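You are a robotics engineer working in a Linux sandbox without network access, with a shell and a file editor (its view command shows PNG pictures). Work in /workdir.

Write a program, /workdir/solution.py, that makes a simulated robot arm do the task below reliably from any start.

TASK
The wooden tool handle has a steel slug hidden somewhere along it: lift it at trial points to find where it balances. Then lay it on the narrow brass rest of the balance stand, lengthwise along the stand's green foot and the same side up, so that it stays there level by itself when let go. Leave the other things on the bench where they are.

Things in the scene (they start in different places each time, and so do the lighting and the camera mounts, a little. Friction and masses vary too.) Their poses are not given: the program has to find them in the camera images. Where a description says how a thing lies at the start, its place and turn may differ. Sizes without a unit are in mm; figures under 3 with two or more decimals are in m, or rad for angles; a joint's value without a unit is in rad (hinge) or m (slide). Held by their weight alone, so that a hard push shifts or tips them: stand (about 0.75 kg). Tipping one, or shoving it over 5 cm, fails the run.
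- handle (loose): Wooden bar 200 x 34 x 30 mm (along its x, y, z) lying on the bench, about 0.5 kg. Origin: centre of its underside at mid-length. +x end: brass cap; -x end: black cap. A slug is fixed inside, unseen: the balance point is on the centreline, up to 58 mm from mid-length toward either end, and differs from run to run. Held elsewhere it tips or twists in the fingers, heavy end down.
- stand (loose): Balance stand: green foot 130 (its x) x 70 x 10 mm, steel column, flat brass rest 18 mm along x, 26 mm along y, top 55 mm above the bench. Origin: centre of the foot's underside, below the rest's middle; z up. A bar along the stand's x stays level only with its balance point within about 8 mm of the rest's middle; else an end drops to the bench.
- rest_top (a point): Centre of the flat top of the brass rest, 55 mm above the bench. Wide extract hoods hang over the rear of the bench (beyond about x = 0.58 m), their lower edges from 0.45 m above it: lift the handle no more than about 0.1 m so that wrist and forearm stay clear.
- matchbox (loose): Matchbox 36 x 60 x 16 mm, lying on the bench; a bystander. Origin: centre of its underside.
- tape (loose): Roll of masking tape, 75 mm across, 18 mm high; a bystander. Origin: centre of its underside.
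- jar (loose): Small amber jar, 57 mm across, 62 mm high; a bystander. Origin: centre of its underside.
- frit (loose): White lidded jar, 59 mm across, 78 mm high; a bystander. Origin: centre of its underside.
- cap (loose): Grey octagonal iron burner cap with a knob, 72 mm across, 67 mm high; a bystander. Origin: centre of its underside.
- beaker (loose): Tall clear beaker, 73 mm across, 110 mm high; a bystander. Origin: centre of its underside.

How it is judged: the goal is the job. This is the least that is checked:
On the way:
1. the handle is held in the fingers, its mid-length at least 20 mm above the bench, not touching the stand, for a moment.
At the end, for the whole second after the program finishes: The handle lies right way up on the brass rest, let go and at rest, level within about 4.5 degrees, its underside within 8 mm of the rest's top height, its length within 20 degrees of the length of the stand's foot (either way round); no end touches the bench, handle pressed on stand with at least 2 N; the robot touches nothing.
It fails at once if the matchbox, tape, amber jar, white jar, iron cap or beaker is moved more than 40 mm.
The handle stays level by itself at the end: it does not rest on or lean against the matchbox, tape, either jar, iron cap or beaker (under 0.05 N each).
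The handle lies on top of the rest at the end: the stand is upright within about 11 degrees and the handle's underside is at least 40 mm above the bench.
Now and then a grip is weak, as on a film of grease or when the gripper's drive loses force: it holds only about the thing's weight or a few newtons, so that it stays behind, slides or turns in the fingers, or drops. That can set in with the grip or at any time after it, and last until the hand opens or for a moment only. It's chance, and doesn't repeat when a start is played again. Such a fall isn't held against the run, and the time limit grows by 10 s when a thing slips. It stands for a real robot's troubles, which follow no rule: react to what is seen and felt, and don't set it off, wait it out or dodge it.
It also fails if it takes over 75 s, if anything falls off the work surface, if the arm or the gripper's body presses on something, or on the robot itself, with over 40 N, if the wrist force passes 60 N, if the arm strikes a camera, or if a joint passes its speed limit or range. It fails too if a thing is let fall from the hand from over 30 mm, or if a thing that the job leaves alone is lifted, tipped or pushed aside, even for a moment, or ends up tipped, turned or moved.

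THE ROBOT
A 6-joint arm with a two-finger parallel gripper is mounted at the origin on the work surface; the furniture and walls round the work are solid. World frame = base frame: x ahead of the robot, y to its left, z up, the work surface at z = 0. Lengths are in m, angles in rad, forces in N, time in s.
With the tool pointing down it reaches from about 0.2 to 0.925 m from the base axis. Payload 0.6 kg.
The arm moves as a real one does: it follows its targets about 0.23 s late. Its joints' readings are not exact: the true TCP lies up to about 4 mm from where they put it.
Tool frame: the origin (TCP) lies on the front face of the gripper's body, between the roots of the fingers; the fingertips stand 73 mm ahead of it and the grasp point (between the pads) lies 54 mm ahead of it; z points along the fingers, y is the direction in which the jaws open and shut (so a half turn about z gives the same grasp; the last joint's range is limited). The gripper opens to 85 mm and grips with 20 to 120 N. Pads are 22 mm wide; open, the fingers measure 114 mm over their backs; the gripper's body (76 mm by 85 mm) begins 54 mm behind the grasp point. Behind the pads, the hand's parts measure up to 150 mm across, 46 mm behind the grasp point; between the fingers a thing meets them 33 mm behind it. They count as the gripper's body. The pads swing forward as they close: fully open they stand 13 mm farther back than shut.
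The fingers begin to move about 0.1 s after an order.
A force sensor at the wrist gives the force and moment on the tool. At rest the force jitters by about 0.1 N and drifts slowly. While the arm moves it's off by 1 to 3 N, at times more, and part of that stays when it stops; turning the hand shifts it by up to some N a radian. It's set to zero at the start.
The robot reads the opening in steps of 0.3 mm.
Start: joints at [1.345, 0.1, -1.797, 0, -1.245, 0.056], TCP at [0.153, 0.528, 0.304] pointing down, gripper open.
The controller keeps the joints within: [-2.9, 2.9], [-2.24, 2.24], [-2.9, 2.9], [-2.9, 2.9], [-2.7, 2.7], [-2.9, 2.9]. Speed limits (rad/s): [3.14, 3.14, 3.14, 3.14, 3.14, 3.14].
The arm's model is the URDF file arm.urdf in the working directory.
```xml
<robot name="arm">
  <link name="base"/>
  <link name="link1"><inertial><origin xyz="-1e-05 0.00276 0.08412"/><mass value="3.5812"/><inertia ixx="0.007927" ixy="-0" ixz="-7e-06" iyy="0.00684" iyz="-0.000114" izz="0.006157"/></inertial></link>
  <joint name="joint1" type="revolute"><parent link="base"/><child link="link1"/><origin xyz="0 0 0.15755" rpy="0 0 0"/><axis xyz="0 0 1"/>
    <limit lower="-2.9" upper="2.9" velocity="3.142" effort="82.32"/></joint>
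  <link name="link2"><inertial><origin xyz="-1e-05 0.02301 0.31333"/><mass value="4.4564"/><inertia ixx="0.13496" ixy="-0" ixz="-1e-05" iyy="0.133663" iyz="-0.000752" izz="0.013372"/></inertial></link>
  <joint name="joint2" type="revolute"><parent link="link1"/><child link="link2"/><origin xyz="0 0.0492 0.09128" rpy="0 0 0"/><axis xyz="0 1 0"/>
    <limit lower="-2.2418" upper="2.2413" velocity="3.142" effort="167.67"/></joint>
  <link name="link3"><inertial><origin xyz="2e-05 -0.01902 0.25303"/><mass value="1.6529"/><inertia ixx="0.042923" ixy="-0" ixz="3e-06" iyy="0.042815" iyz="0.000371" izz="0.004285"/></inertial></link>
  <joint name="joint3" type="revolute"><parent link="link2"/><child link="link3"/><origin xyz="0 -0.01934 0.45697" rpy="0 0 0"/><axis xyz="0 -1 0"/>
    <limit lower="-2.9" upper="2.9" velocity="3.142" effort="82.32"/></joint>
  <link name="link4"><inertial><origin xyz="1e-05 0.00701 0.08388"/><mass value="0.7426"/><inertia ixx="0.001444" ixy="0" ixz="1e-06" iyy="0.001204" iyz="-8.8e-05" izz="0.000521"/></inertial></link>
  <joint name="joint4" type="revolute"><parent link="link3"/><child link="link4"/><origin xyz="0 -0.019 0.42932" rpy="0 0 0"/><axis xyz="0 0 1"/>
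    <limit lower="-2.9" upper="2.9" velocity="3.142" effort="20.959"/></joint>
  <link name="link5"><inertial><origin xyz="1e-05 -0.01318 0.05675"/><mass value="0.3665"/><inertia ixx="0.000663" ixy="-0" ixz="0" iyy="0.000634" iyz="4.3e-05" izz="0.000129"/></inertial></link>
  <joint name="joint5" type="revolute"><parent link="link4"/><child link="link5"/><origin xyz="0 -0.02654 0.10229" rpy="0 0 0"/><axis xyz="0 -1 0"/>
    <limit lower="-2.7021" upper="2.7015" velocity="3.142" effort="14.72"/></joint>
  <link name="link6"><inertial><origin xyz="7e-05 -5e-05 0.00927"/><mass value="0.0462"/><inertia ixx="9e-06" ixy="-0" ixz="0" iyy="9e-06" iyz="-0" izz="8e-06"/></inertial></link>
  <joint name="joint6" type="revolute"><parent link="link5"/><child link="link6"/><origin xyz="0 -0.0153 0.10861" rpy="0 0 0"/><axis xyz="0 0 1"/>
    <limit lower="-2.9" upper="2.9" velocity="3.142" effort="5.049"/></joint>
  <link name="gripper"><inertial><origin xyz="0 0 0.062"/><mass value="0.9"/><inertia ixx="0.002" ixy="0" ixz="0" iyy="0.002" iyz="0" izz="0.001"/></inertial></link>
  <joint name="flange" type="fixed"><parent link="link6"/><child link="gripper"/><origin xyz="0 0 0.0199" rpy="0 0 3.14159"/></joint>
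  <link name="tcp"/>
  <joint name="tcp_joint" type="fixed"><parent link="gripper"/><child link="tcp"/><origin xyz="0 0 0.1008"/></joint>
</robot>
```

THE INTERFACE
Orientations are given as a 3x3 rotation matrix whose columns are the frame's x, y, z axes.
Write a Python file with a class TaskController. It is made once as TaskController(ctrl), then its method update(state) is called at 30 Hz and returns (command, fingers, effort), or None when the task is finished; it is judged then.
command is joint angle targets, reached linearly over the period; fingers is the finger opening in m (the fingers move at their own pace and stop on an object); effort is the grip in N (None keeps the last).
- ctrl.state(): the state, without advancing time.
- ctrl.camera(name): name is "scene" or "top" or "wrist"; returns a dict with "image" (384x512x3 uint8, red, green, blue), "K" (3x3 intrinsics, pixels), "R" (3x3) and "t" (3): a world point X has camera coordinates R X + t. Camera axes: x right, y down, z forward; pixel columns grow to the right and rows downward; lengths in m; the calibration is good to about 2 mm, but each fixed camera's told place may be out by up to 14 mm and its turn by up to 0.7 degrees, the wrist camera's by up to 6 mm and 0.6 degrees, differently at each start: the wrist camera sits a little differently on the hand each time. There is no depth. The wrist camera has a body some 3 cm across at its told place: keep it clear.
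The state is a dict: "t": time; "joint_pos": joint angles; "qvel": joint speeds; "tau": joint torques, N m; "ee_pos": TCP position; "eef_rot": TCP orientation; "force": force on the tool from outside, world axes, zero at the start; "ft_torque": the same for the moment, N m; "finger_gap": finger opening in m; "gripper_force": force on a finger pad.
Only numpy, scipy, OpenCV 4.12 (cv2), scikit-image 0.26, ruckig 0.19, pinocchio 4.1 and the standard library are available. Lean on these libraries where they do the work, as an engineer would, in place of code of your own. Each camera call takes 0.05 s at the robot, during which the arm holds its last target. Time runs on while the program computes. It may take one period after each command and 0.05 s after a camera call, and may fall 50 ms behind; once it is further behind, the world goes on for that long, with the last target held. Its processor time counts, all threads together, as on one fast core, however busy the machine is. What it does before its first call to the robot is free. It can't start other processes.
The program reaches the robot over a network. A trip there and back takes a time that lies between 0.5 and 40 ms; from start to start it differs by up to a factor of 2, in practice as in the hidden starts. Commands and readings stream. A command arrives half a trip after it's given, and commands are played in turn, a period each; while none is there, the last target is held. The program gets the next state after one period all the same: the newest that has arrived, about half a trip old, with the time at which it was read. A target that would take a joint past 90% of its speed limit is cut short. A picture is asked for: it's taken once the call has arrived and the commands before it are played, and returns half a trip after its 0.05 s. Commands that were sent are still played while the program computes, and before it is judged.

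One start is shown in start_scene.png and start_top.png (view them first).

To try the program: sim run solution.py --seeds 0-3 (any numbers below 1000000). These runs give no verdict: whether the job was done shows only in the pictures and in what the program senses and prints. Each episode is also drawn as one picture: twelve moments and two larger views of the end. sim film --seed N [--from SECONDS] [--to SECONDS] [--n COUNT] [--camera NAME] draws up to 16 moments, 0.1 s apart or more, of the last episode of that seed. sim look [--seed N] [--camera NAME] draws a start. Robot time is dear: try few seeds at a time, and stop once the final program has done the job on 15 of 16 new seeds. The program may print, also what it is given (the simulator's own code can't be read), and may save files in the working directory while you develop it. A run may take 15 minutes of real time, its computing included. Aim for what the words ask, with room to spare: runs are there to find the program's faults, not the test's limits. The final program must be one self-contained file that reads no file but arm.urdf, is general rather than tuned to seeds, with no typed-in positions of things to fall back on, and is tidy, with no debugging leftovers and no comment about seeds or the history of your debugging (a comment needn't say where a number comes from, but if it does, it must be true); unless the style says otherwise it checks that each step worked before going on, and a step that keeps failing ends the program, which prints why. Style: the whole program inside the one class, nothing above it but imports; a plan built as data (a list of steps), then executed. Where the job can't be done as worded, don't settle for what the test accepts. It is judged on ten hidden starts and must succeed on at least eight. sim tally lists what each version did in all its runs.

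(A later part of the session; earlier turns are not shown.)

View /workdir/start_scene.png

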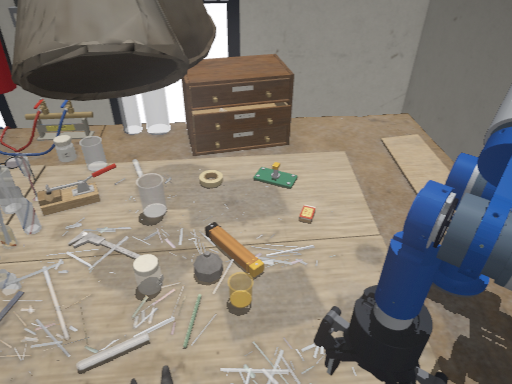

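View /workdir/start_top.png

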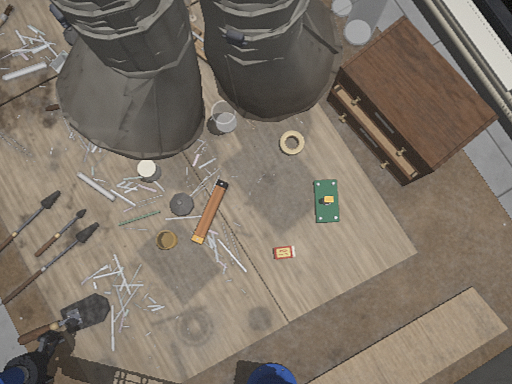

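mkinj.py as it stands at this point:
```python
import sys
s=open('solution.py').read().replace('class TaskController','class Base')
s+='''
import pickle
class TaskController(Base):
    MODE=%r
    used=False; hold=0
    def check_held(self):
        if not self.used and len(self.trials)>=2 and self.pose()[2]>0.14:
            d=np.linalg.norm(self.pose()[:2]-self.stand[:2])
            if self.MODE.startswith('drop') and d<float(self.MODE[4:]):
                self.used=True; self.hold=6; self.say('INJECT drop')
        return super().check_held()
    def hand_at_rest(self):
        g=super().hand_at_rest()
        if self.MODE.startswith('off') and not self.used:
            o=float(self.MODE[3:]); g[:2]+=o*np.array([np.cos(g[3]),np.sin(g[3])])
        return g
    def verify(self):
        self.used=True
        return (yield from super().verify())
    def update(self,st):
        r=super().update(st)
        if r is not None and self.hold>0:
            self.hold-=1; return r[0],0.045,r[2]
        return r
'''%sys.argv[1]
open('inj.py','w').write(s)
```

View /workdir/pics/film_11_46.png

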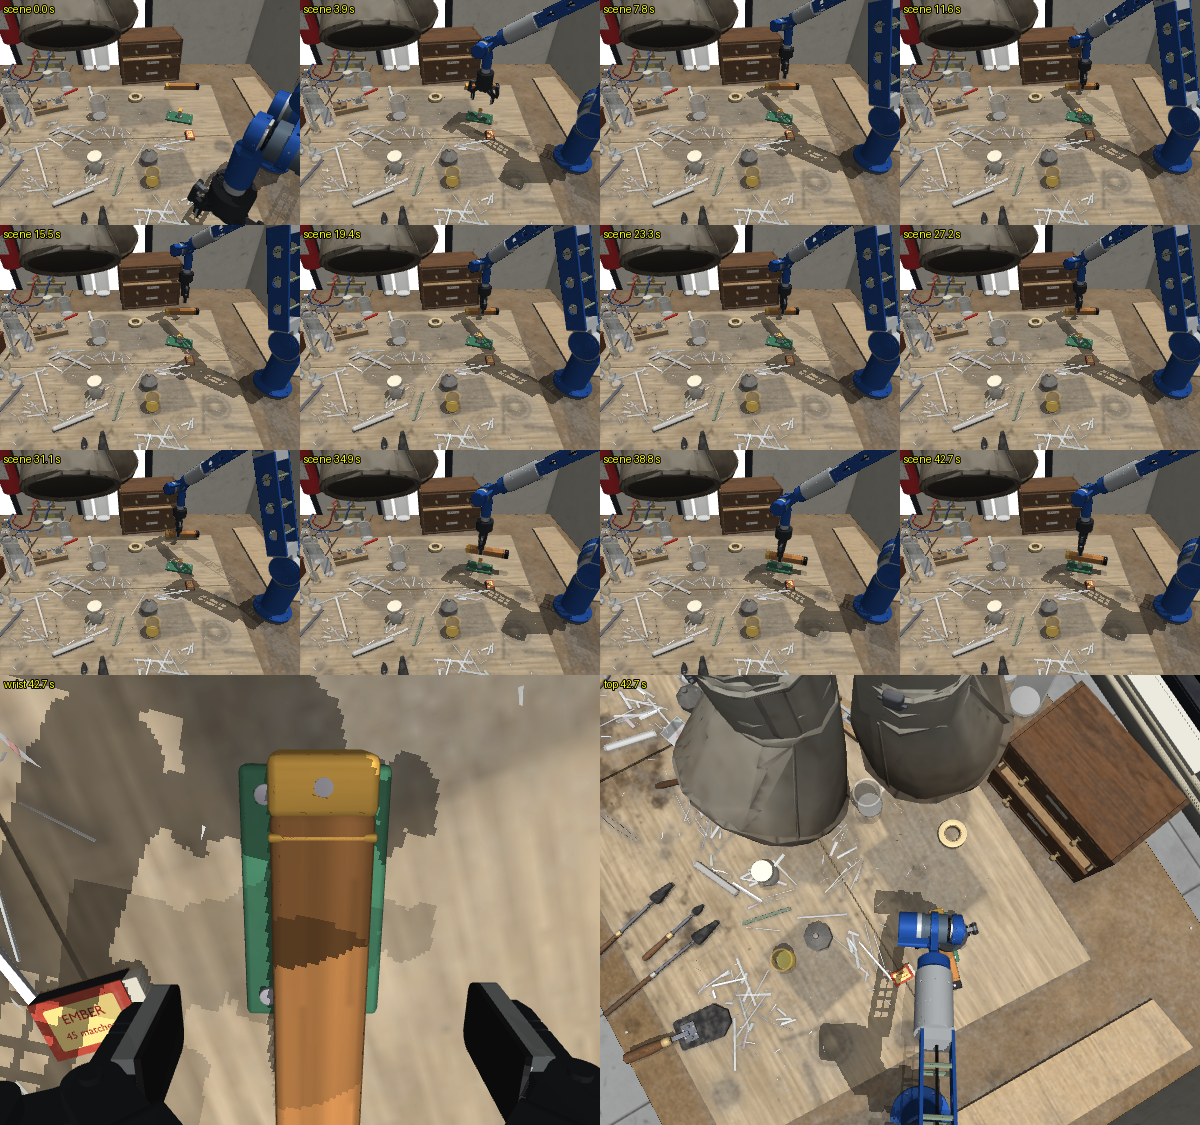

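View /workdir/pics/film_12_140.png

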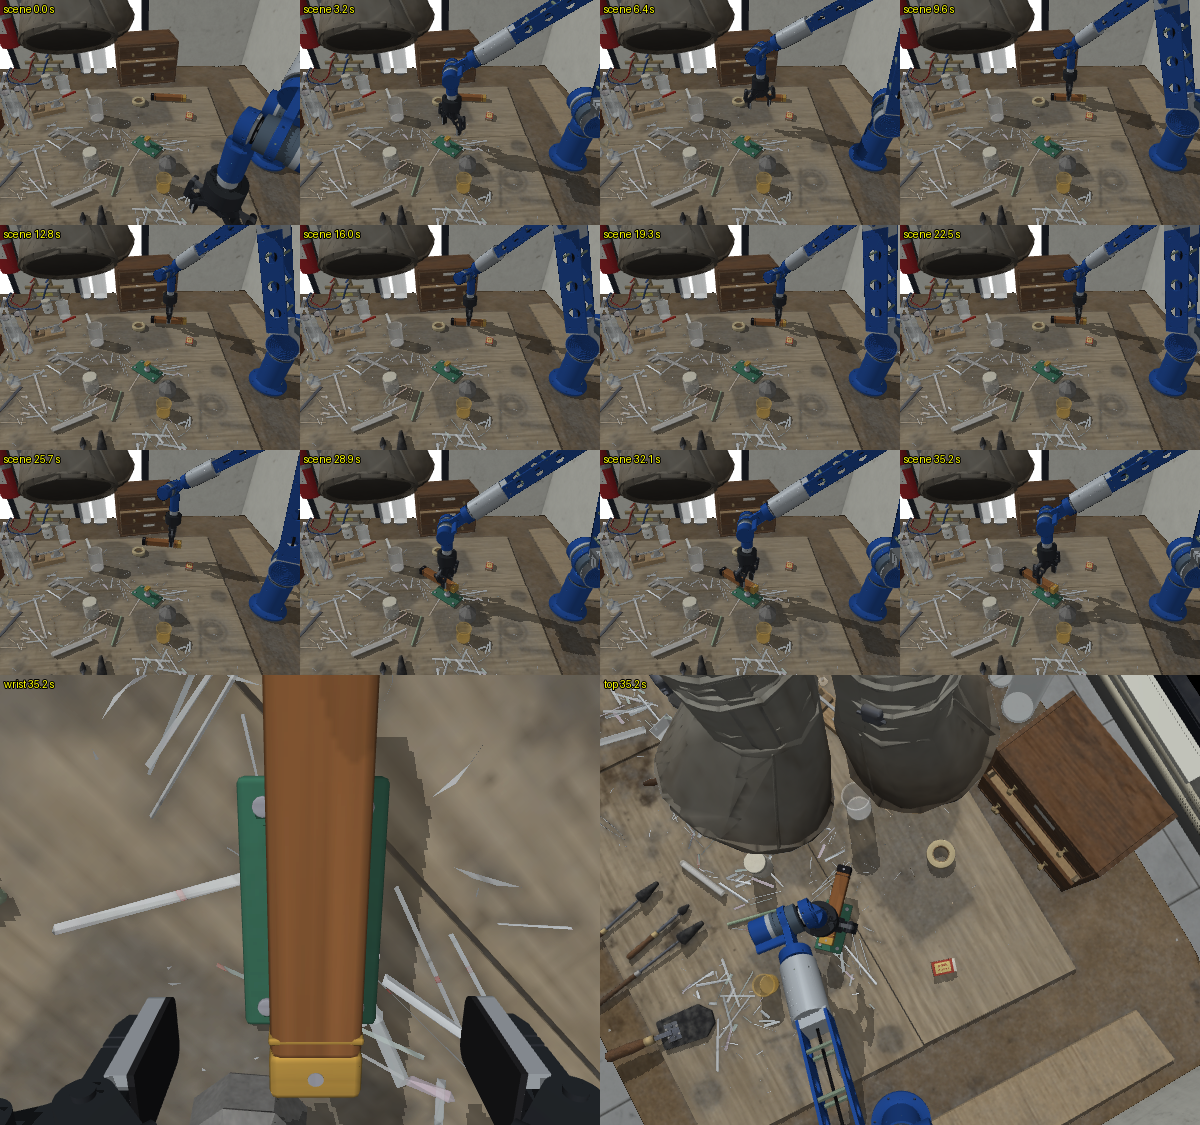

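```bash
cd /workdir; python3 - <<'E'
s=open('solution.py').read().replace('class TaskController','class Base')
s+='''
class TaskController(Base):
    def carry_to_stand(self):
        np.set_printoptions(precision=4,suppress=True,linewidth=200)
        J=np.array(self.sensor_jumps); print(J); print(self.trials)
        r=least_squares(lambda r:(J[:,3:]-np.cross(r,J[:,:3])).ravel(),np.zeros(3)); print('r',r.x,'res',r.fun)
        p=self.pose(); p[2]=self.GRIP_HEIGHT+0.002
        yield from self.move(p,.03); yield from self.wait(1.0)
        a=yield from self.read_wrench(.7); self.fingers=self.NARROW; yield from self.wait(.5)
        b=yield from self.read_wrench(.7); d=a-b
        print('still-arm',d,'balance %.1f'%(1000*(self.held_at+self.trials[-1].way*d[4]/-d[2])),'estimate %.1f'%(1000*self.balance))
        return True
'''
open('inj.py','w').write(s)
E
sim run inj.py --seeds 5-7; python3 mkinj.py drop0.05; sim run inj.py --seeds 5
```

```text
seed 5: ran (29.67 s)
  peaks (forces smoothed over 0.04 s; joint_speed as a share of its limit): {'wrist_N': 5.65, 'joint_speed': 0.63}
  printed:
    [  6.5 s] stand at (572.2, -211.6, 0.0) mm, yaw 158.8, pitch 0.0 deg
    [  8.3 s] handle at (553.7, 16.0, -1.6) mm, yaw 218.0, pitch 1.4 deg
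    [ 14.5 s] held at +0.0 mm: 5.26 N, +0.280 N m; balance point +55.4 mm, give or take 3.3
    [ 18.4 s] handle at (554.0, 16.0, -1.9) mm, yaw -142.0, pitch 1.6 deg
    [ 24.6 s] held at +55.4 mm: 5.53 N, -0.017 N m; balance point +55.7 mm, give or take 1.4
    [[ 0.0598  0.0129  0.1188 -0.0018 -0.0041 -0.0055]
     [-0.1022  0.0589  0.157   0.001   0.0099  0.0046]
     [-0.1844  0.2968  0.1586  0.0268  0.0133 -0.0034]
     [ 0.2005  0.049   0.0204  0.0045 -0.0133 -0.0104]]
    [Trial(held_at=0.0, way=np.float64(1.0), force=array([ 0.1825, -0.0792, -5.2639]), moment=array([-0.0032,  0.2797, -0.0031])), Trial(held_at=0.055417785573357, way=np.float64(1.0), force=array([ 0.2208, -0.1574, -5.5322]), moment=array([-0.0119, -0.0169, -0.005 ]))]
    r [-0.0188  0.0224 -0.0693] res [-0.0054 -0.0022 -0.004  -0.0066 -0.0002  0.0034  0.0027 -0.0024 -0.0019  0.0007  0.0002 -0.005 ]
    still-arm [-0.236   0.0861 -5.1999  0.0102  0.0183  0.007 ] balance 58.9 estimate 55.7
    [ 28.4 s] done: the handle lies level on the rest
seed 6: ran (28.67 s)
  peaks (forces smoothed over 0.04 s; joint_speed as a share of its limit): {'wrist_N': 7.59, 'joint_speed': 0.63}
  printed:
    [  5.2 s] stand at (481.9, 172.2, 0.0) mm, yaw 172.4, pitch 0.0 deg
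    [  7.4 s] handle at (446.5, -146.1, -1.1) mm, yaw 312.2, pitch 0.6 deg
    [ 13.5 s] held at +0.0 mm: 4.75 N, -0.186 N m; balance point -39.3 mm, give or take 1.4
    [ 17.4 s] handle at (446.6, -146.4, -1.3) mm, yaw -47.9, pitch 0.7 deg
    [ 23.6 s] held at -39.3 mm: 4.77 N, -0.006 N m; balance point -40.1 mm, give or take 0.9
    [[-0.4983  0.0984  0.3088 -0.0026  0.0201 -0.0152]
     [ 0.194   0.1752 -0.1849  0.0059 -0.0076  0.0012]
     [-0.2315 -0.1713 -0.021  -0.0049  0.0043  0.0003]
     [ 0.3532 -0.1863  0.2944 -0.0127 -0.0058  0.0146]]
    [Trial(held_at=0.0, way=np.float64(1.0), force=array([-0.0512, -0.0969, -4.7547]), moment=array([ 0.0057, -0.1857, -0.0013])), Trial(held_at=-0.03931182886457029, way=np.float64(1.0), force=array([-0.0757, -0.2856, -4.7719]), moment=array([-0.0031, -0.0055,  0.0041]))]
    r [-0.0208 -0.0236 -0.0274] res [ 0.002   0.     -0.0014 -0.0032  0.0016  0.0002 -0.0007 -0.0016  0.0022 -0.0007 -0.0022  0.0024]
    still-arm [ 0.1085 -0.0863 -4.5587 -0.0021 -0.0096  0.0035] balance -41.4 estimate -40.1
    [ 27.4 s] done: the handle lies level on the rest
seed 7: ran (29.47 s)
  peaks (forces smoothed over 0.04 s; joint_speed as a share of its limit): {'wrist_N': 6.11, 'joint_speed': 0.63}
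  printed:
    [  6.5 s] stand at (425.6, -247.0, 0.0) mm, yaw 15.0, pitch 0.0 deg
    [  8.3 s] handle at (461.0, -20.3, -1.1) mm, yaw 92.7, pitch -0.9 deg
    [ 14.4 s] held at +0.0 mm: 4.90 N, +0.012 N m; balance point -3.3 mm, give or take 1.5
    [ 18.3 s] handle at (461.2, -20.0, -1.5) mm, yaw 92.6, pitch -1.2 deg
    [ 24.4 s] held at -3.3 mm: 5.11 N, +0.004 N m; balance point -3.7 mm, give or take 1.1
    [[ 0.0219  0.116  -0.0229  0.0051 -0.0019  0.0028]
     [ 0.3403 -0.1479 -0.1632 -0.0058 -0.0082 -0.0055]
     [ 0.0519 -0.1929  0.1112 -0.0063  0.0005 -0.006 ]
     [ 0.0918 -0.1257 -0.0993 -0.0059  0.002  -0.0023]]
    [Trial(held_at=0.0, way=np.float64(-1.0), force=array([ 0.1082, -0.0504, -4.9025]), moment=array([ 0.0031,  0.0123, -0.0008])), Trial(held_at=-0.003304627657609056, way=np.float64(-1.0), force=array([ 0.0096,  0.0744, -5.1079]), moment=array([0.0042, 0.0039, 0.0028]))]
    r [ 0.0207  0.0066 -0.0333] res [ 0.0014 -0.0016  0.0006  0.0002 -0.0003 -0.0002 -0.0007  0.0046 -0.0016 -0.001   0.003   0.0009]
    still-arm [-0.0362 -0.0057 -4.6675  0.0075 -0.0033  0.0011] balance -2.6 estimate -3.7
    [ 28.2 s] done: the handle lies level on the rest
seed 5 drawn, picture: /workdir/pics/film_15_5.png
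seed 6 drawn, picture: /workdir/pics/film_15_6.png
seed 7 drawn, picture: /workdir/pics/film_15_7.png
3 run
seed 5: ran (57.78 s)
  peaks (forces smoothed over 0.04 s; joint_speed as a share of its limit): {'wrist_N': 6.31, 'joint_speed': 0.63}
  printed:
    [  6.5 s] stand at (572.2, -211.6, 0.0) mm, yaw 158.8, pitch 0.0 deg
    [  8.3 s] handle at (553.7, 16.0, -1.6) mm, yaw 218.0, pitch 1.4 deg
    [ 14.5 s] held at +0.0 mm: 5.26 N, +0.280 N m; balance point +55.4 mm, give or take 3.3
    [ 18.4 s] handle at (554.0, 16.0, -1.9) mm, yaw -142.0, pitch 1.6 deg
    [ 23.0 s] second trial lift failed: the handle slid 14.6 mm and turned -0.2 deg in the fingers
    [ 25.9 s] handle at (553.7, 15.6, -1.6) mm, yaw -142.2, pitch 1.3 deg
    [ 32.1 s] held at +55.4 mm: 5.43 N, +0.003 N m; balance point +54.9 mm, give or take 1.3
    [ 34.9 s] INJECT drop
    [ 35.8 s] lay failed: the handle fell from the fingers
    [ 38.1 s] handle found at (544.5, -164.4, 4.3) mm, yaw 37.6, pitch 1.8 deg
    [ 40.7 s] handle at (539.6, -163.3, 8.3) mm, yaw 36.3, pitch 7.1 deg
    [ 40.7 s] retrieve failed: the handle has rolled over, and this program cannot turn it back
    [ 43.4 s] handle found at (543.4, -164.1, 6.0) mm, yaw 37.6, pitch 1.6 deg
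    [ 45.8 s] handle at (539.7, -163.2, 8.6) mm, yaw 36.3, pitch 6.9 deg
    [ 45.8 s] retrieve failed: the handle has rolled over, and this program cannot turn it back
    [ 48.5 s] handle found at (543.5, -164.1, 5.6) mm, yaw 37.8, pitch 1.1 deg
    [ 50.9 s] handle at (539.6, -163.3, 8.3) mm, yaw 36.3, pitch 7.2 deg
    [ 50.9 s] retrieve failed: the handle has rolled over, and this program cannot turn it back
    [ 53.5 s] handle found at (543.3, -164.1, 6.0) mm, yaw 37.6, pitch 1.5 deg
    [ 56.0 s] handle at (539.6, -163.3, 8.4) mm, yaw 36.3, pitch 7.1 deg
    [ 56.0 s] retrieve failed: the handle has rolled over, and this program cannot turn it back
    [ 56.1 s] giving up: 'retrieve' keeps failing
seed 5 drawn, picture: /workdir/pics/film_16_5.png
1 run
```

View /workdir/pics/film_16_5.png

```bash
cd /workdir; cat solution.py
```

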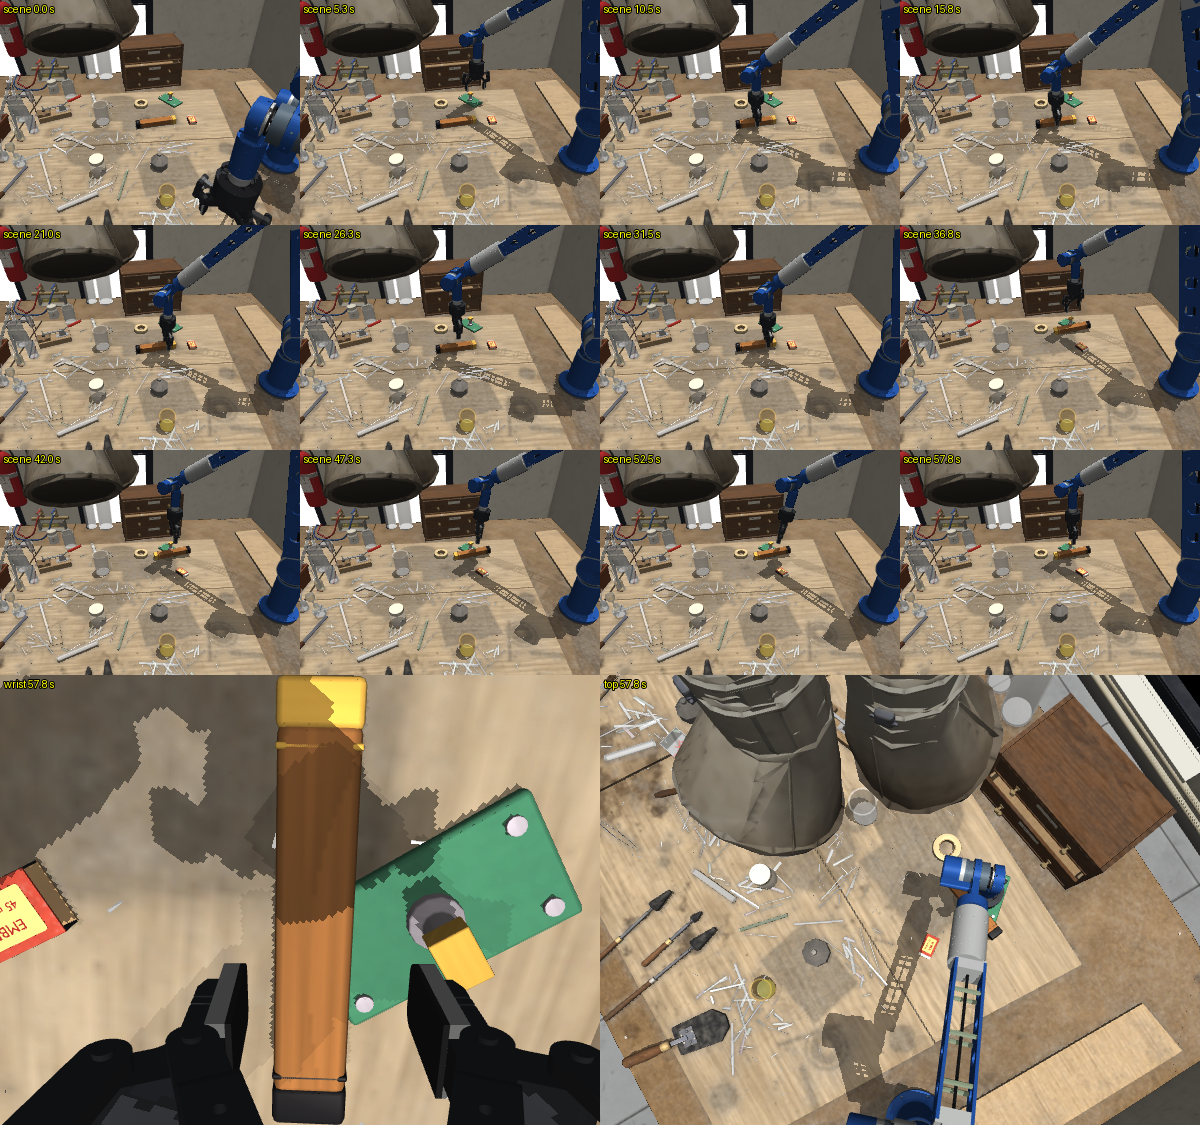

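```text
import contextlib
import functools
import itertools
from collections import Counter, deque, namedtuple

import cv2
import numpy as np
import pinocchio as pin
from ruckig import InputParameter, OutputParameter, Result, Ruckig, Synchronization
from scipy.optimize import least_squares


class TaskController:
    """Finds the handle's balance point by trial lifts and lays it on the stand's rest.

    Each trial lift reads weight and moment at the wrist, which tell how far the balance
    point is from the fingers. The top camera finds things roughly, the wrist camera exactly.

    A pose is (x, y, z, yaw, pitch) of a frame whose z is up: for the hand it lies at the TCP
    with x toward the wrist camera, for a thing at the middle of its underside.
    Steps are generators that yield once per control period.
    """

    class Trouble(Exception):
        """A step's check has failed."""

    # If the action fails, the named remedy is run and the plan is taken up again at `resume`.
    Step = namedtuple("Step", "name action remedy resume")
    # A coloured box with rounded edges; hues are OpenCV's (0 to 180).
    Part = namedtuple("Part", "name size rounding hues")
    # Where along the handle a lift held it, +1 if the hand's x was the handle's, and the load felt.
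    Trial = namedtuple("Trial", "held_at way force moment")

    WOOD = Part("handle", (0.162, 0.034, 0.030), (0.0, 0.005, 0.005), (6, 16))  # the bar between its caps
    FOOT = Part("stand", (0.130, 0.070, 0.010), (0.004, 0.004, 0.004), (50, 100))
    HANDLE_LENGTH = 0.200
    CAP_MIDDLE = 0.091
    BALANCE_RANGE = 0.060
    REST_HEIGHT = 0.055

    PRIOR_WEIGHT = 3.0  # makes up for neighbouring outline points erring alike

    PERIOD = 1 / 30
    TRIES = 4
    TOOL_DOWN = np.diag([1.0, -1.0, -1.0])
    WRIST_RANGE = 2.8
    CAMERA_REACH = 0.098  # of the wrist camera's body from the tool axis
    WIDE, NARROW, SHUT = 0.085, 0.052, 0.0  # finger openings
    EFFORT = 70.0
    GRIP_HEIGHT = 0.079  # of the TCP above the handle's underside
    VIEW_HEIGHT = 0.160
    TRIAL_LIFT = 0.015
    JOG = 0.003  # between two readings of the force sensor
    FAST, CARRY, SLOW, PROBE, CREEP = 0.30, 0.20, 0.08, 0.015, 0.006  # speeds

    def __init__(self, ctrl):
        self.model = pin.buildModelFromUrdf("arm.urdf")
        self.data = self.model.createData()
        self.tcp = self.model.getFrameId("tcp")
        self.ctrl = ctrl
        self.state = ctrl.state()
        self.joints = np.array(self.state["joint_pos"])
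        self.fingers = self.WIDE

        self.ruckig = Ruckig(5, self.PERIOD)
        self.motion, self.sample = InputParameter(5), OutputParameter(5)
        self.motion.current_position = [*self.state["ee_pos"], self.joints[0] - self.joints[5], 0.0]
        self.motion.max_acceleration = [0.8, 0.8, 0.8, 4.0, 2.0]
        self.motion.max_jerk = [6.0, 6.0, 6.0, 25.0, 15.0]
        self.motion.synchronization = Synchronization.Phase

        self.mount_error = np.zeros(6)  # of the wrist camera, as a twist in its own frame
        self.stand = self.handle = None  # poses, as last known
        self.home = None  # where the handle lay at the start: a place known to be clear
        self.obstacles = None  # bench points covered by bulky things
        self.trials = []
        self.sensor_jumps = []  # changes of the wrench between readings under the same load
        self.balance = 0.0  # balance point along the handle, from mid-length toward the brass cap
        self.doubt = np.inf  # its likely error
        self.holding = False
        self.held_at = 0.0  # where along the handle the fingers are
        self.in_hand = self.in_hand_seen = None  # handle in the hand frame: as meant, as seen
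        self.tare = None
        self.lay_yaw = None  # of the hand at the stand
        self.disturbed = False  # the handle has fallen and may lie against something
        self.fell_at = None
        self.blocked = 0  # how often in a row the fingers could not get round it
        self.runner = self.execute(*self.make_plan())

    def update(self, state):
        self.state = state
        try:
            next(self.runner)
        except StopIteration:
            return None
        return self.joints, self.fingers, self.EFFORT

    # ------------------------------------------------------------------ plan

    def make_plan(self):
        """The steps of the job, and the remedies: steps that put things right after a failure."""
        plan = [
            ("survey", self.survey, "retry", "survey"),
            ("measure stand", self.measure_stand, "retry", "measure stand"),
            ("first look", self.look_at_lying_handle, "recover", "first look"),
            ("first grip", self.grip_at_balance, "recover", "first look"),
            ("first trial lift", self.trial_lift, "release", "first look"),
            ("set down", self.set_down, "recover", "second look"),
            ("second look", self.look_at_lying_handle, "recover", "second look"),
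            ("second grip", self.grip_at_balance, "recover", "second look"),
            ("second trial lift", self.trial_lift, "release", "second look"),
            ("confirm balance", self.confirm_balance, "release", "second look"),
            ("carry", self.carry_to_stand, "recover", "second look"),
            ("lay", self.lay_on_rest, "recover", "second look"),
            ("verify", self.verify, "recover", "second look"),
        ]
        remedies = {
            "retry": [],
            "release": [("set down again", self.set_down, "recover", "second look")],
            "recover": [
                ("put back", self.put_back, "recover", "second look"),
                ("search", self.search, "recover", "second look"),
                ("retrieve", self.retrieve, "recover", "second look"),
                ("recheck stand", self.recheck_stand, "retry", "measure stand"),
            ],
        }
        return plan, remedies

    def execute(self, plan, remedies):
        names = [self.Step(*step).name for step in plan]
        todo, failures = deque(plan), Counter()
        while todo:
            step = self.Step(*todo.popleft())
            try:
                finished = yield from step.action()
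            except self.Trouble as trouble:
                self.say(f"{step.name} failed: {trouble}")
                yield from self.halt()
                failures[step.name] += 1
                if failures[step.name] >= self.TRIES:
                    self.say(f"giving up: '{step.name}' keeps failing")
                    with contextlib.suppress(self.Trouble):
                        yield from self.put_back()
                    return
                todo = deque(remedies[step.remedy] + plan[names.index(step.resume):])
            else:
                if finished:
                    self.say("done: the handle lies level on the rest")
                    return

    def say(self, text):
        print(f"[{self.state['t']:5.1f} s] {text}")

    def require(self, condition, complaint):
        if not condition:
            raise self.Trouble(complaint)

    # ----------------------------------------------------------------- steps

    def survey(self):
        """Finds stand, handle and bulky bystanders roughly, from above."""
        yield
        picture = self.ctrl.camera("top")
        self.stand = self.spot(picture, self.FOOT)
        self.handle = self.spot(picture, self.WOOD)
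        self.obstacles = self.find_obstacles(picture)

    def measure_stand(self):
        """Views the stand twice, half a turn apart, which also shows the camera's mount error."""
        x, y, z = self.stand_viewpoint()
        across = self.nearest_turn(self.stand[3], np.arctan2(y, x), np.pi) + np.array([1, -1]) * np.pi / 2
        yield from self.move([*self.open_ground([x, y]), z, across[0], 0], self.FAST, blend=0.06)
        pictures = []
        for yaw in across:
            yield from self.move([x, y, z, yaw, 0], self.FAST)
            pictures.append((yield from self.photograph()))
        guesses = [self.spot(self.corrected(p), self.FOOT) for p in pictures]
        outlines = [self.outline(self.corrected(p), self.FOOT, g) for p, g in zip(pictures, guesses)]

        def misses(v):
            return np.concatenate([self.misses(self.corrected(p, v[3:]), self.FOOT, [*v[:2], 0, v[2], 0], points)
                                   for p, points in zip(pictures, outlines)])

        guess = np.r_[guesses[0][[0, 1, 3]], np.zeros(6)]
        v = self.solve(misses, guess, [0.05, 0.05, 0.5, *[0.005] * 6], self.FOOT)
        stand = np.array([v[0], v[1], 0, v[2], 0])
        if self.home is None:
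            top_camera_error = stand[:2] - self.stand[:2]
            self.handle[:2] += top_camera_error
            self.obstacles += top_camera_error
        self.stand, self.mount_error = stand, v[3:]
        self.say(f"stand at {self.describe(stand)}")

    def look_at_handle(self):
        """Measures the handle's pose from just above it, the hand already turned to grip."""
        for _ in range(3):
            view = self.hand_over_handle(0.0, self.VIEW_HEIGHT)
            view[2] = min(view[2], self.ceiling(view[0]) + self.handle[2])
            yield from self.move(view, self.FAST)
            self.fingers = self.WIDE
            picture = self.corrected((yield from self.photograph()))
            expected, self.handle = self.handle, self.fit_handle(picture, self.handle)
            if np.linalg.norm(self.handle[:2] - expected[:2]) < 0.012:
                self.say(f"handle at {self.describe(self.handle)}")
                self.require(self.fell_at is None or self.shows_rivet(picture, self.handle),
                             "the handle has rolled over, and this program cannot turn it back")
                return
        raise self.Trouble("the handle's place does not settle")

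    def look_at_lying_handle(self):
        yield from self.look_at_handle()
        self.require(self.lies_level(0.0), "the handle is not flat on the bench")
        self.handle[[2, 4]] = 0.0
        if self.home is None:
            self.home = self.handle.copy()

    def grip_at_balance(self):
        yield from self.grip(self.balance)
        self.disturbed = False

    def trial_lift(self):
        """Lifts the handle just clear and works out the balance point from weight and moment."""
        yield from self.move(self.pose() + [0, 0, self.TRIAL_LIFT, 0, 0], self.SLOW, self.check_held)
        sag, tilt = self.measure_slip((yield from self.photograph()))
        self.require(abs(sag) < 0.003 and abs(tilt) < 0.035, self.describe_slip(sag, tilt))
        wrench, jump = yield from self.weigh()
        sag, tilt = self.measure_slip(self.ctrl.camera("wrist"))
        self.require(abs(sag) < 0.003 and abs(tilt) < 0.035, self.describe_slip(sag, tilt))
        force, moment = np.split(wrench - self.tare, 2)
        self.require(3.0 < -force[2] < 8.0 and abs(jump[2]) < 2.0, f"the hand carries {-force[2]:.1f} N")
        self.sensor_jumps.append(jump)
        self.trials.append(self.Trial(self.held_at, np.sign(self.in_hand.rotation[0, 0]), force, moment))
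        self.balance, self.doubt = self.estimate_balance()
        self.say(f"held at {self.held_at * 1000:+.1f} mm: {-force[2]:.2f} N, {moment[1]:+.3f} N m; "
                 f"balance point {self.balance * 1000:+.1f} mm, give or take {self.doubt * 1000:.1f}")

    def confirm_balance(self):
        """The balance point counts as found once the handle was lifted there and the trials agree."""
        yield
        self.require(len(self.trials) > 1 and abs(self.balance - self.held_at) < 0.006 and self.doubt < 0.002,
                     "the balance point needs another trial")

    def set_down(self):
        """Lowers the handle to the bench beneath it and lets go."""
        if self.is_held():
            handle = self.frame(self.pose()) * self.in_hand
            ends = [handle.act(np.array([side * self.HANDLE_LENGTH / 2, 0, 0]))[2] for side in (-1, 1)]
            touching, margin = self.pose()[2] - min(ends), 0.007 if self.disturbed else 0.003
            yield from self.lower_until_borne(touching + margin, self.GRIP_HEIGHT - 0.003)
        yield from self.let_go()

    def carry_to_stand(self):
        yield from self.carry(self.hand_at_rest())

    def lay_on_rest(self):
        """Lowers the balance point onto the middle of the rest, by touch, and lets go."""
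        sag, tilt = self.measure_slip((yield from self.photograph()))
        self.require(abs(sag) < 0.012 and abs(tilt) < 0.2, self.describe_slip(sag, tilt))
        goal = self.hand_at_rest()
        yield from self.move(goal + [0, 0, 0.008, 0, 0], self.SLOW, self.check_held)
        height = yield from self.lower_until_borne(goal[2] + 0.006, goal[2] - 0.014)
        self.require(height is not None, "the rest was not felt")
        self.say(f"rest felt {(height - goal[2]) * 1000:+.1f} mm from where it was expected")
        yield from self.let_go()

    def verify(self):
        """Withdraws the hand and sees that the handle stays level by itself."""
        yield from self.wait(0.4)
        x, y, _, yaw, pitch = self.pose()
        yield from self.move([x, y, self.ceiling(x), yaw, pitch], self.SLOW)
        self.fingers = self.WIDE
        for _ in range(2):
            picture = self.corrected((yield from self.photograph()))
            self.handle = self.fit_handle(picture, self.handle)
            self.require(self.lies_on_rest(), f"the handle lies at {self.describe(self.handle)}")
            yield from self.wait(0.5)
        self.say(f"handle at {self.describe(self.handle)}")
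        return True

    # -------------------------------------------------------- recovery steps

    def put_back(self):
        """Frees the hand, first returning the handle to its old place if it is still held."""
        if self.is_held():
            yield from self.carry(self.hand_for(self.home, self.pose()[3]))
        yield from self.set_down()

    def search(self):
        """Looks over the place where the handle was last, from higher up and nearer the base."""
        here = self.pose()
        self.disturbed, self.fell_at = True, self.handle[:2].copy()
        yield from self.move([*here[:2], max(here[2], self.ceiling(here[0])), *here[3:]], self.CARRY)
        self.fingers = self.WIDE
        bearing = np.arctan2(self.handle[1], self.handle[0])
        back = self.handle[:2] - 0.13 * np.array([np.cos(bearing), np.sin(bearing)])
        yield from self.move([*back, 0.22, bearing, -0.5], self.FAST)
        picture = self.corrected((yield from self.photograph()))
        self.handle = self.fit_handle(picture, self.spot(picture, self.WOOD), 0.05)
        self.say(f"handle found at {self.describe(self.handle)}")
        if self.lies_on_rest():
            return True
        yield from self.move([*back, 0.22, self.hand_over_handle(0.0, self.VIEW_HEIGHT)[3], 0], self.FAST, blend=0.02)
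        return False

    def retrieve(self):
        """Brings a handle that lies on or against something back to its old place."""
< truncated lines 307-505 >
...IGHT, yaw, 0]) * self.frame([-self.balance, 0, 0, 0, 0])
        return self.hand_for(self.to_pose(handle), self.lay_yaw)

    def hand_for(self, handle_pose, near_yaw):
        """Hand pose that puts the held handle at a pose, or end for end if the wrist needs that."""
        options = []
        for end in (0, np.pi):
            pose = self.to_pose(self.frame(handle_pose) * self.frame([0, 0, 0, end, 0]) * self.in_hand.inverse())
            bearing = np.arctan2(pose[1], pose[0])
            pose[3] = self.nearest_turn(pose[3], bearing)
            if abs(pose[3] - bearing) < self.WRIST_RANGE + 0.05:
                options.append(pose)
        return min(options, key=lambda pose: abs(pose[3] - near_yaw))

    @staticmethod
    def ceiling(x):
        """Highest TCP height for work: lower toward the rear, where the hoods hang."""
        return np.interp(x, [0.56, 0.66], [0.172, 0.150])

    @staticmethod
    def open_ground(point):
        """Nearest place where the handle can swing round clear of the bench's rear and sides."""
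        return min(point[0], 0.50), np.clip(point[1], -0.15, 0.15)

    @staticmethod
    def nearest_turn(angle, reference, period=2 * np.pi):
        return reference + (angle - reference + period / 2) % period - period / 2

    @staticmethod
    def frame(pose):
        return pin.SE3(pin.rpy.rpyToMatrix(0.0, float(pose[4]), float(pose[3])), np.array(pose[:3], float))

    @staticmethod
    def to_pose(frame):
        _, pitch, yaw = pin.rpy.matrixToRpy(frame.rotation)
        return np.array([*frame.translation, yaw, pitch])

    @staticmethod
    def describe(pose):
        return "({:.1f}, {:.1f}, {:.1f}) mm, yaw {:.1f}, pitch {:.1f} deg".format(
            *pose[:3] * 1000, *np.degrees(pose[3:]))

    @staticmethod
    def describe_slip(sag, tilt):
        return f"the handle slid {sag * 1000:.1f} mm and turned {np.degrees(tilt):.1f} deg in the fingers"

    # ---------------------------------------------------------------- motion

    def pose(self):
        """The hand's commanded pose."""
        return np.array(self.motion.current_position)

    def hand(self):
        """The hand's measured frame."""
        return pin.SE3(np.array(self.state["eef_rot"]) @ self.TOOL_DOWN, np.array(self.state["ee_pos"]))

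    def move(self, goal, speed, watch=None, blend=0.0):
        """Heads for a pose, handing over once within `blend` of it. True if `watch` stopped it."""
        goal = np.array(goal, float)
        self.motion.target_position = goal
        self.motion.max_velocity = [speed, speed, speed, 7 * speed, 4 * speed]
        while True:
            result = self.ruckig.update(self.motion, self.sample)
            self.sample.pass_to_input(self.motion)
            self.joints = self.inverse_kinematics(self.pose())
            yield
            if watch and watch():
                return True
            if result != Result.Working or np.linalg.norm((goal - self.pose()) * [1, 1, 1, 0.15, 0.15]) < blend:
                return False

    def halt(self):
        """Brakes along the way the hand is going."""
        yield from self.move(self.pose() + 0.2 * np.array(self.motion.current_velocity), self.FAST)

    def stop_here(self):
        """Ends a slow descent at the height the lagging arm has reached."""
        pose = self.pose()
        pose[2] = self.state["ee_pos"][2]
        self.motion.current_position = pose
        self.motion.current_velocity = self.motion.current_acceleration = np.zeros(5)
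        self.joints = self.inverse_kinematics(pose)

    def rise(self):
        """Lifts the fingers straight up, clear of the things on the bench."""
        pose = self.pose()
        pose[2] = max(pose[2], min(self.VIEW_HEIGHT, self.ceiling(pose[0])))
        yield from self.move(pose, self.FAST, blend=0.01)

    def wait(self, seconds):
        for _ in range(round(seconds / self.PERIOD)):
            yield

    def settle(self):
        """Waits until the arm has caught up with its target."""
        for _ in range(round(1.0 / self.PERIOD)):
            yield
            lag = np.linalg.norm(self.pose()[:3] - self.state["ee_pos"])
            if lag < 0.0005 and np.abs(self.state["qvel"]).max() < 0.01:
                return

    def inverse_kinematics(self, pose):
        hand = self.frame(pose)
        goal, joints = pin.SE3(hand.rotation @ self.TOOL_DOWN, hand.translation), self.joints.copy()
        for _ in range(10):
            pin.framesForwardKinematics(self.model, self.data, joints)
            error = pin.log(self.data.oMf[self.tcp].actInv(goal)).vector
            if np.abs(error).max() < 1e-6:
                break
            joints += np.linalg.solve(pin.computeFrameJacobian(self.model, self.data, joints, self.tcp), error)
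        return joints

    # ---------------------------------------------------------------- vision

    def photograph(self):
        yield from self.settle()
        return self.ctrl.camera("wrist")

    def corrected(self, picture, mount_error=None):
        """A wrist picture with the camera's mount error taken out of its pose."""
        error = pin.exp6(np.array(self.mount_error if mount_error is None else mount_error))
        view = error * pin.SE3(np.array(picture["R"]), np.array(picture["t"]))
        return {**picture, "R": view.rotation, "t": view.translation}

    @staticmethod
    def onto_plane(picture, pixels, height):
        eye = -picture["R"].T @ picture["t"]
        rays = np.c_[pixels, np.ones(len(pixels))] @ np.linalg.inv(picture["K"]).T @ picture["R"]
        return (eye + rays * (height - eye[2]) / rays[:, 2:])[:, :2]

    @staticmethod
    def chroma(picture, blur=0.8):
        """Log ratios red/green and blue/green, which shadows leave unchanged."""
        log = np.log(cv2.GaussianBlur(picture["image"].astype(np.float32), (0, 0), blur) + 3)
        return log[..., [0, 2]] - log[..., [1]]

    def spot(self, picture, part):
        """Rough pose of the patch of the part's hue that best matches its size."""
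        hsv = cv2.cvtColor(cv2.blur(picture["image"], (2, 2)), cv2.COLOR_RGB2HSV)
        best, pose = 0.35, None
        for saturation in range(40, 170, 15):
            mask = cv2.inRange(hsv, (part.hues[0], saturation, 25), (part.hues[1], 255, 255))
            mask = cv2.morphologyEx(mask, cv2.MORPH_OPEN, np.ones((3, 3), np.uint8))
            mask = cv2.morphologyEx(mask, cv2.MORPH_CLOSE, np.ones((3, 3), np.uint8))
            for contour in cv2.findContours(mask, cv2.RETR_EXTERNAL, cv2.CHAIN_APPROX_SIMPLE)[0]:
                if cv2.contourArea(contour) < 200:
                    continue
                points = self.onto_plane(picture, contour[:, 0], 0.8 * part.size[2]).astype(np.float32)
                (x, y), sides, angle = cv2.minAreaRect(points)
                mismatch = (abs(max(sides) - part.size[0]) + abs(min(sides) - part.size[1])) / part.size[0]
                mismatch += 0.5 * (1 - cv2.contourArea(points) / max(sides[0] * sides[1], 1e-9))
                if mismatch < best:
                    yaw = np.radians(angle) + (np.pi / 2 if sides[1] > sides[0] else 0)
                    best, pose = mismatch, np.array([x, y, 0, yaw, 0])
        self.require(pose is not None, f"the {part.name} is not to be seen")
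        return self.toward_brass(picture, pose) if part is self.WOOD else pose

    def colours_on_top(self, picture, pose, places):
        """Log colours at (x, y) places on the top of the handle."""
        frame = self.frame(pose)
        points = np.array([frame.act(np.array([x, y, self.WOOD.size[2]])) for x, y in places])
        pixels = self.project(picture, points).astype(np.float32)[None]
        colours = cv2.remap(picture["image"], pixels, None, cv2.INTER_LINEAR, borderMode=cv2.BORDER_REPLICATE)
        return np.log(colours[0] + 3.0)

    def toward_brass(self, picture, pose):
        """The handle's pose with x toward the brass cap, the yellower one."""
        def yellowness(end):
            cap = [(end * (self.CAP_MIDDLE + x), y) for x in (-0.005, 0, 0.005) for y in (-0.009, 0.009)]
            _, green, blue = self.colours_on_top(picture, pose, cap).mean(axis=0)
            return green - blue

        return pose if yellowness(1) > yellowness(-1) else pose + [0, 0, 0, np.pi, 0]

    def shows_rivet(self, picture, pose):
        """Whether a cap shows its pale rivet, which only the handle's top side has."""
        for end, x, y in itertools.product((1, -1), (-0.003, 0, 0.003), (-0.002, 0, 0.002)):
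            row = [(end * self.CAP_MIDDLE + x, y + aside) for aside in (0, -0.009, 0.009)]
            middle, *sides = self.colours_on_top(picture, pose, row)[:, 2]
            if middle - max(sides) > 0.5:
                return True
        return False

    def find_obstacles(self, picture):
        """Bench points under bulky patches that are greyer or browner than the bench."""
        chroma = self.chroma(picture, 1.5)
        warmth = chroma[..., 0] - chroma[..., 1]
        warmth -= np.median(warmth[self.around_work(picture)])
        odd = cv2.morphologyEx((warmth > 0.14).astype(np.uint8), cv2.MORPH_CLOSE, np.ones((9, 9), np.uint8))
        odd[warmth < -0.13] = 1
        for part, pose in ((self.FOOT, self.stand), (self.WOOD, self.handle)):
            odd[cv2.dilate(self.silhouette(picture, part, pose), np.ones((5, 5), np.uint8)) > 0] = 0
        odd = cv2.morphologyEx(odd, cv2.MORPH_OPEN, cv2.getStructuringElement(cv2.MORPH_ELLIPSE, (15, 15)))
        return self.onto_plane(picture, np.argwhere(odd[::2, ::2])[:, ::-1] * 2, 0.04)

    def around_work(self, picture):
        """Mask of the bench round the stand and the handle."""
        both = self.silhouette(picture, self.FOOT, self.stand) | self.silhouette(picture, self.WOOD, self.handle)
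        return cv2.dilate(both, np.ones((61, 61), np.uint8)) > 0

    @staticmethod
    def project(picture, points):
        seen = (points @ picture["R"].T + picture["t"]) @ picture["K"].T
        return seen[:, :2] / seen[:, 2:]

    @staticmethod
    @functools.cache
    def vertices(size, rounding):
        """Points on the corners of a rounded box that stands on the origin."""
        directions = np.array([d for d in itertools.product((0, 1, 2), repeat=3) if max(d) == 2])
        directions = directions / np.linalg.norm(directions, axis=1, keepdims=True)
        half = np.array(size) / 2
        corner = half - rounding + directions * rounding
        signs = np.array(list(itertools.product((-1, 1), repeat=3)))
        return np.unique((signs[:, None] * corner).reshape(-1, 3), axis=0) + [0, 0, half[2]]

    def hull(self, picture, part, pose):
        """The polygon that bounds the part in the picture."""
        frame, vertices = self.frame(pose), self.vertices(part.size, part.rounding).copy()
        if part is self.WOOD:
            # Seen from beyond an end, the cap hides all below the sight line over the wood's top edge.
            eye, end, top = frame.actInv(-picture["R"].T @ picture["t"]), part.size[0] / 2, part.size[2]
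            slope = np.sign(eye[0]) * max(0.0, abs(eye[0]) - end) / (eye[2] - top)
            near = vertices[:, 0] * eye[0] > 0
            vertices[near, 0] -= slope * (top - vertices[near, 2])
        pixels = self.project(picture, vertices @ frame.rotation.T + frame.translation)
        return pixels[cv2.convexHull(pixels.astype(np.float32), returnPoints=False)[:, 0]]

    def silhouette(self, picture, part, pose):
        mask = np.zeros(picture["image"].shape[:2], np.uint8)
        return cv2.fillConvexPoly(mask, self.hull(picture, part, pose).round().astype(np.int32), 1)

    def outline(self, picture, part, pose):
        """Pixels on the outer edge of the part, which is expected at about this pose."""
        hsv = cv2.cvtColor(cv2.blur(picture["image"], (3, 3)), cv2.COLOR_RGB2HSV)
        expected = self.silhouette(picture, part, pose) > 0
        hued = expected & (cv2.inRange(hsv, (part.hues[0], 45, 25), (part.hues[1], 255, 255)) > 0)
        self.require(hued.sum() > 1000, f"the {part.name} is not where it was expected")
        chroma = self.chroma(picture)
        bench = np.median(chroma[::4, ::4][~expected[::4, ::4]], axis=0)
        colour = np.median(chroma[hued & (hsv[..., 1] >= np.median(hsv[..., 1][hued]))], axis=0) - bench
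        self.require(np.linalg.norm(colour) > 0.2, f"the {part.name} is not where it was expected")
        alike = (chroma - bench) @ colour / (colour @ colour)
        unlike = np.abs((chroma - bench) @ [-colour[1], colour[0]]) / (colour @ colour)
        mask = ((alike > 0.45) & (unlike < 0.3 * np.maximum(alike, 1))).astype(np.uint8)
        mask = cv2.morphologyEx(mask, cv2.MORPH_OPEN, np.ones((5, 5), np.uint8))
        mask = cv2.morphologyEx(mask, cv2.MORPH_CLOSE, np.ones((9, 9), np.uint8))
        count, labels = cv2.connectedComponents(mask)
        self.require(count > 1, f"the {part.name} is not where it was expected")
        patch = labels == 1 + np.bincount(labels[expected], minlength=count)[1:].argmax()
        contour = cv2.findContours(patch.astype(np.uint8), cv2.RETR_EXTERNAL, cv2.CHAIN_APPROX_NONE)[0][0]
        hull, points = cv2.convexHull(contour), contour[::3, 0].astype(float)
        convex = np.array([cv2.pointPolygonTest(hull, tuple(point), True) < 3 for point in points])
        in_frame = np.all((points > 1) & (points < np.array(mask.shape[::-1]) - 2), axis=1)
        self.require((convex & in_frame).sum() > 60, f"too little of the {part.name} is to be seen")
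        return points[convex & in_frame]

    def misses(self, picture, part, pose, points):
        """How many pixels each outline point lies outside the part's silhouette at a pose."""
        corners = self.hull(picture, part, pose)
        edges = np.roll(corners, -1, axis=0) - corners
        normals = edges[:, ::-1] * [1, -1] / np.linalg.norm(edges, axis=1, keepdims=True)
        return (points @ normals.T - (corners * normals).sum(axis=1)).max(axis=1) + 0.5

    def solve(self, misses, guess, spread, part):
        """Values that fit an outline, stray points aside, and stay within about `spread` of a guess."""
        def residuals(values, keep):
            return np.r_[np.arcsinh(misses(values)[keep]), self.PRIOR_WEIGHT * (values - guess) / spread]

        values = least_squares(residuals, guess, x_scale=0.01, max_nfev=25, args=(slice(None),)).x
        keep = np.abs(misses(values)) < 2.0
        self.require(keep.mean() > 0.65, f"the {part.name}'s outline fits badly")
        return least_squares(residuals, values, x_scale=0.01, max_nfev=10, args=(keep,)).x

    def fit(self, picture, part, guess, spread):
        points = self.outline(picture, part, guess)
        return self.solve(lambda pose: self.misses(picture, part, pose, points), guess, spread, part)

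    def fit_handle(self, picture, guess, spread=0.02):
        return self.fit(picture, self.WOOD, guess, [spread, spread, 0.02, 0.3, 0.2])
```

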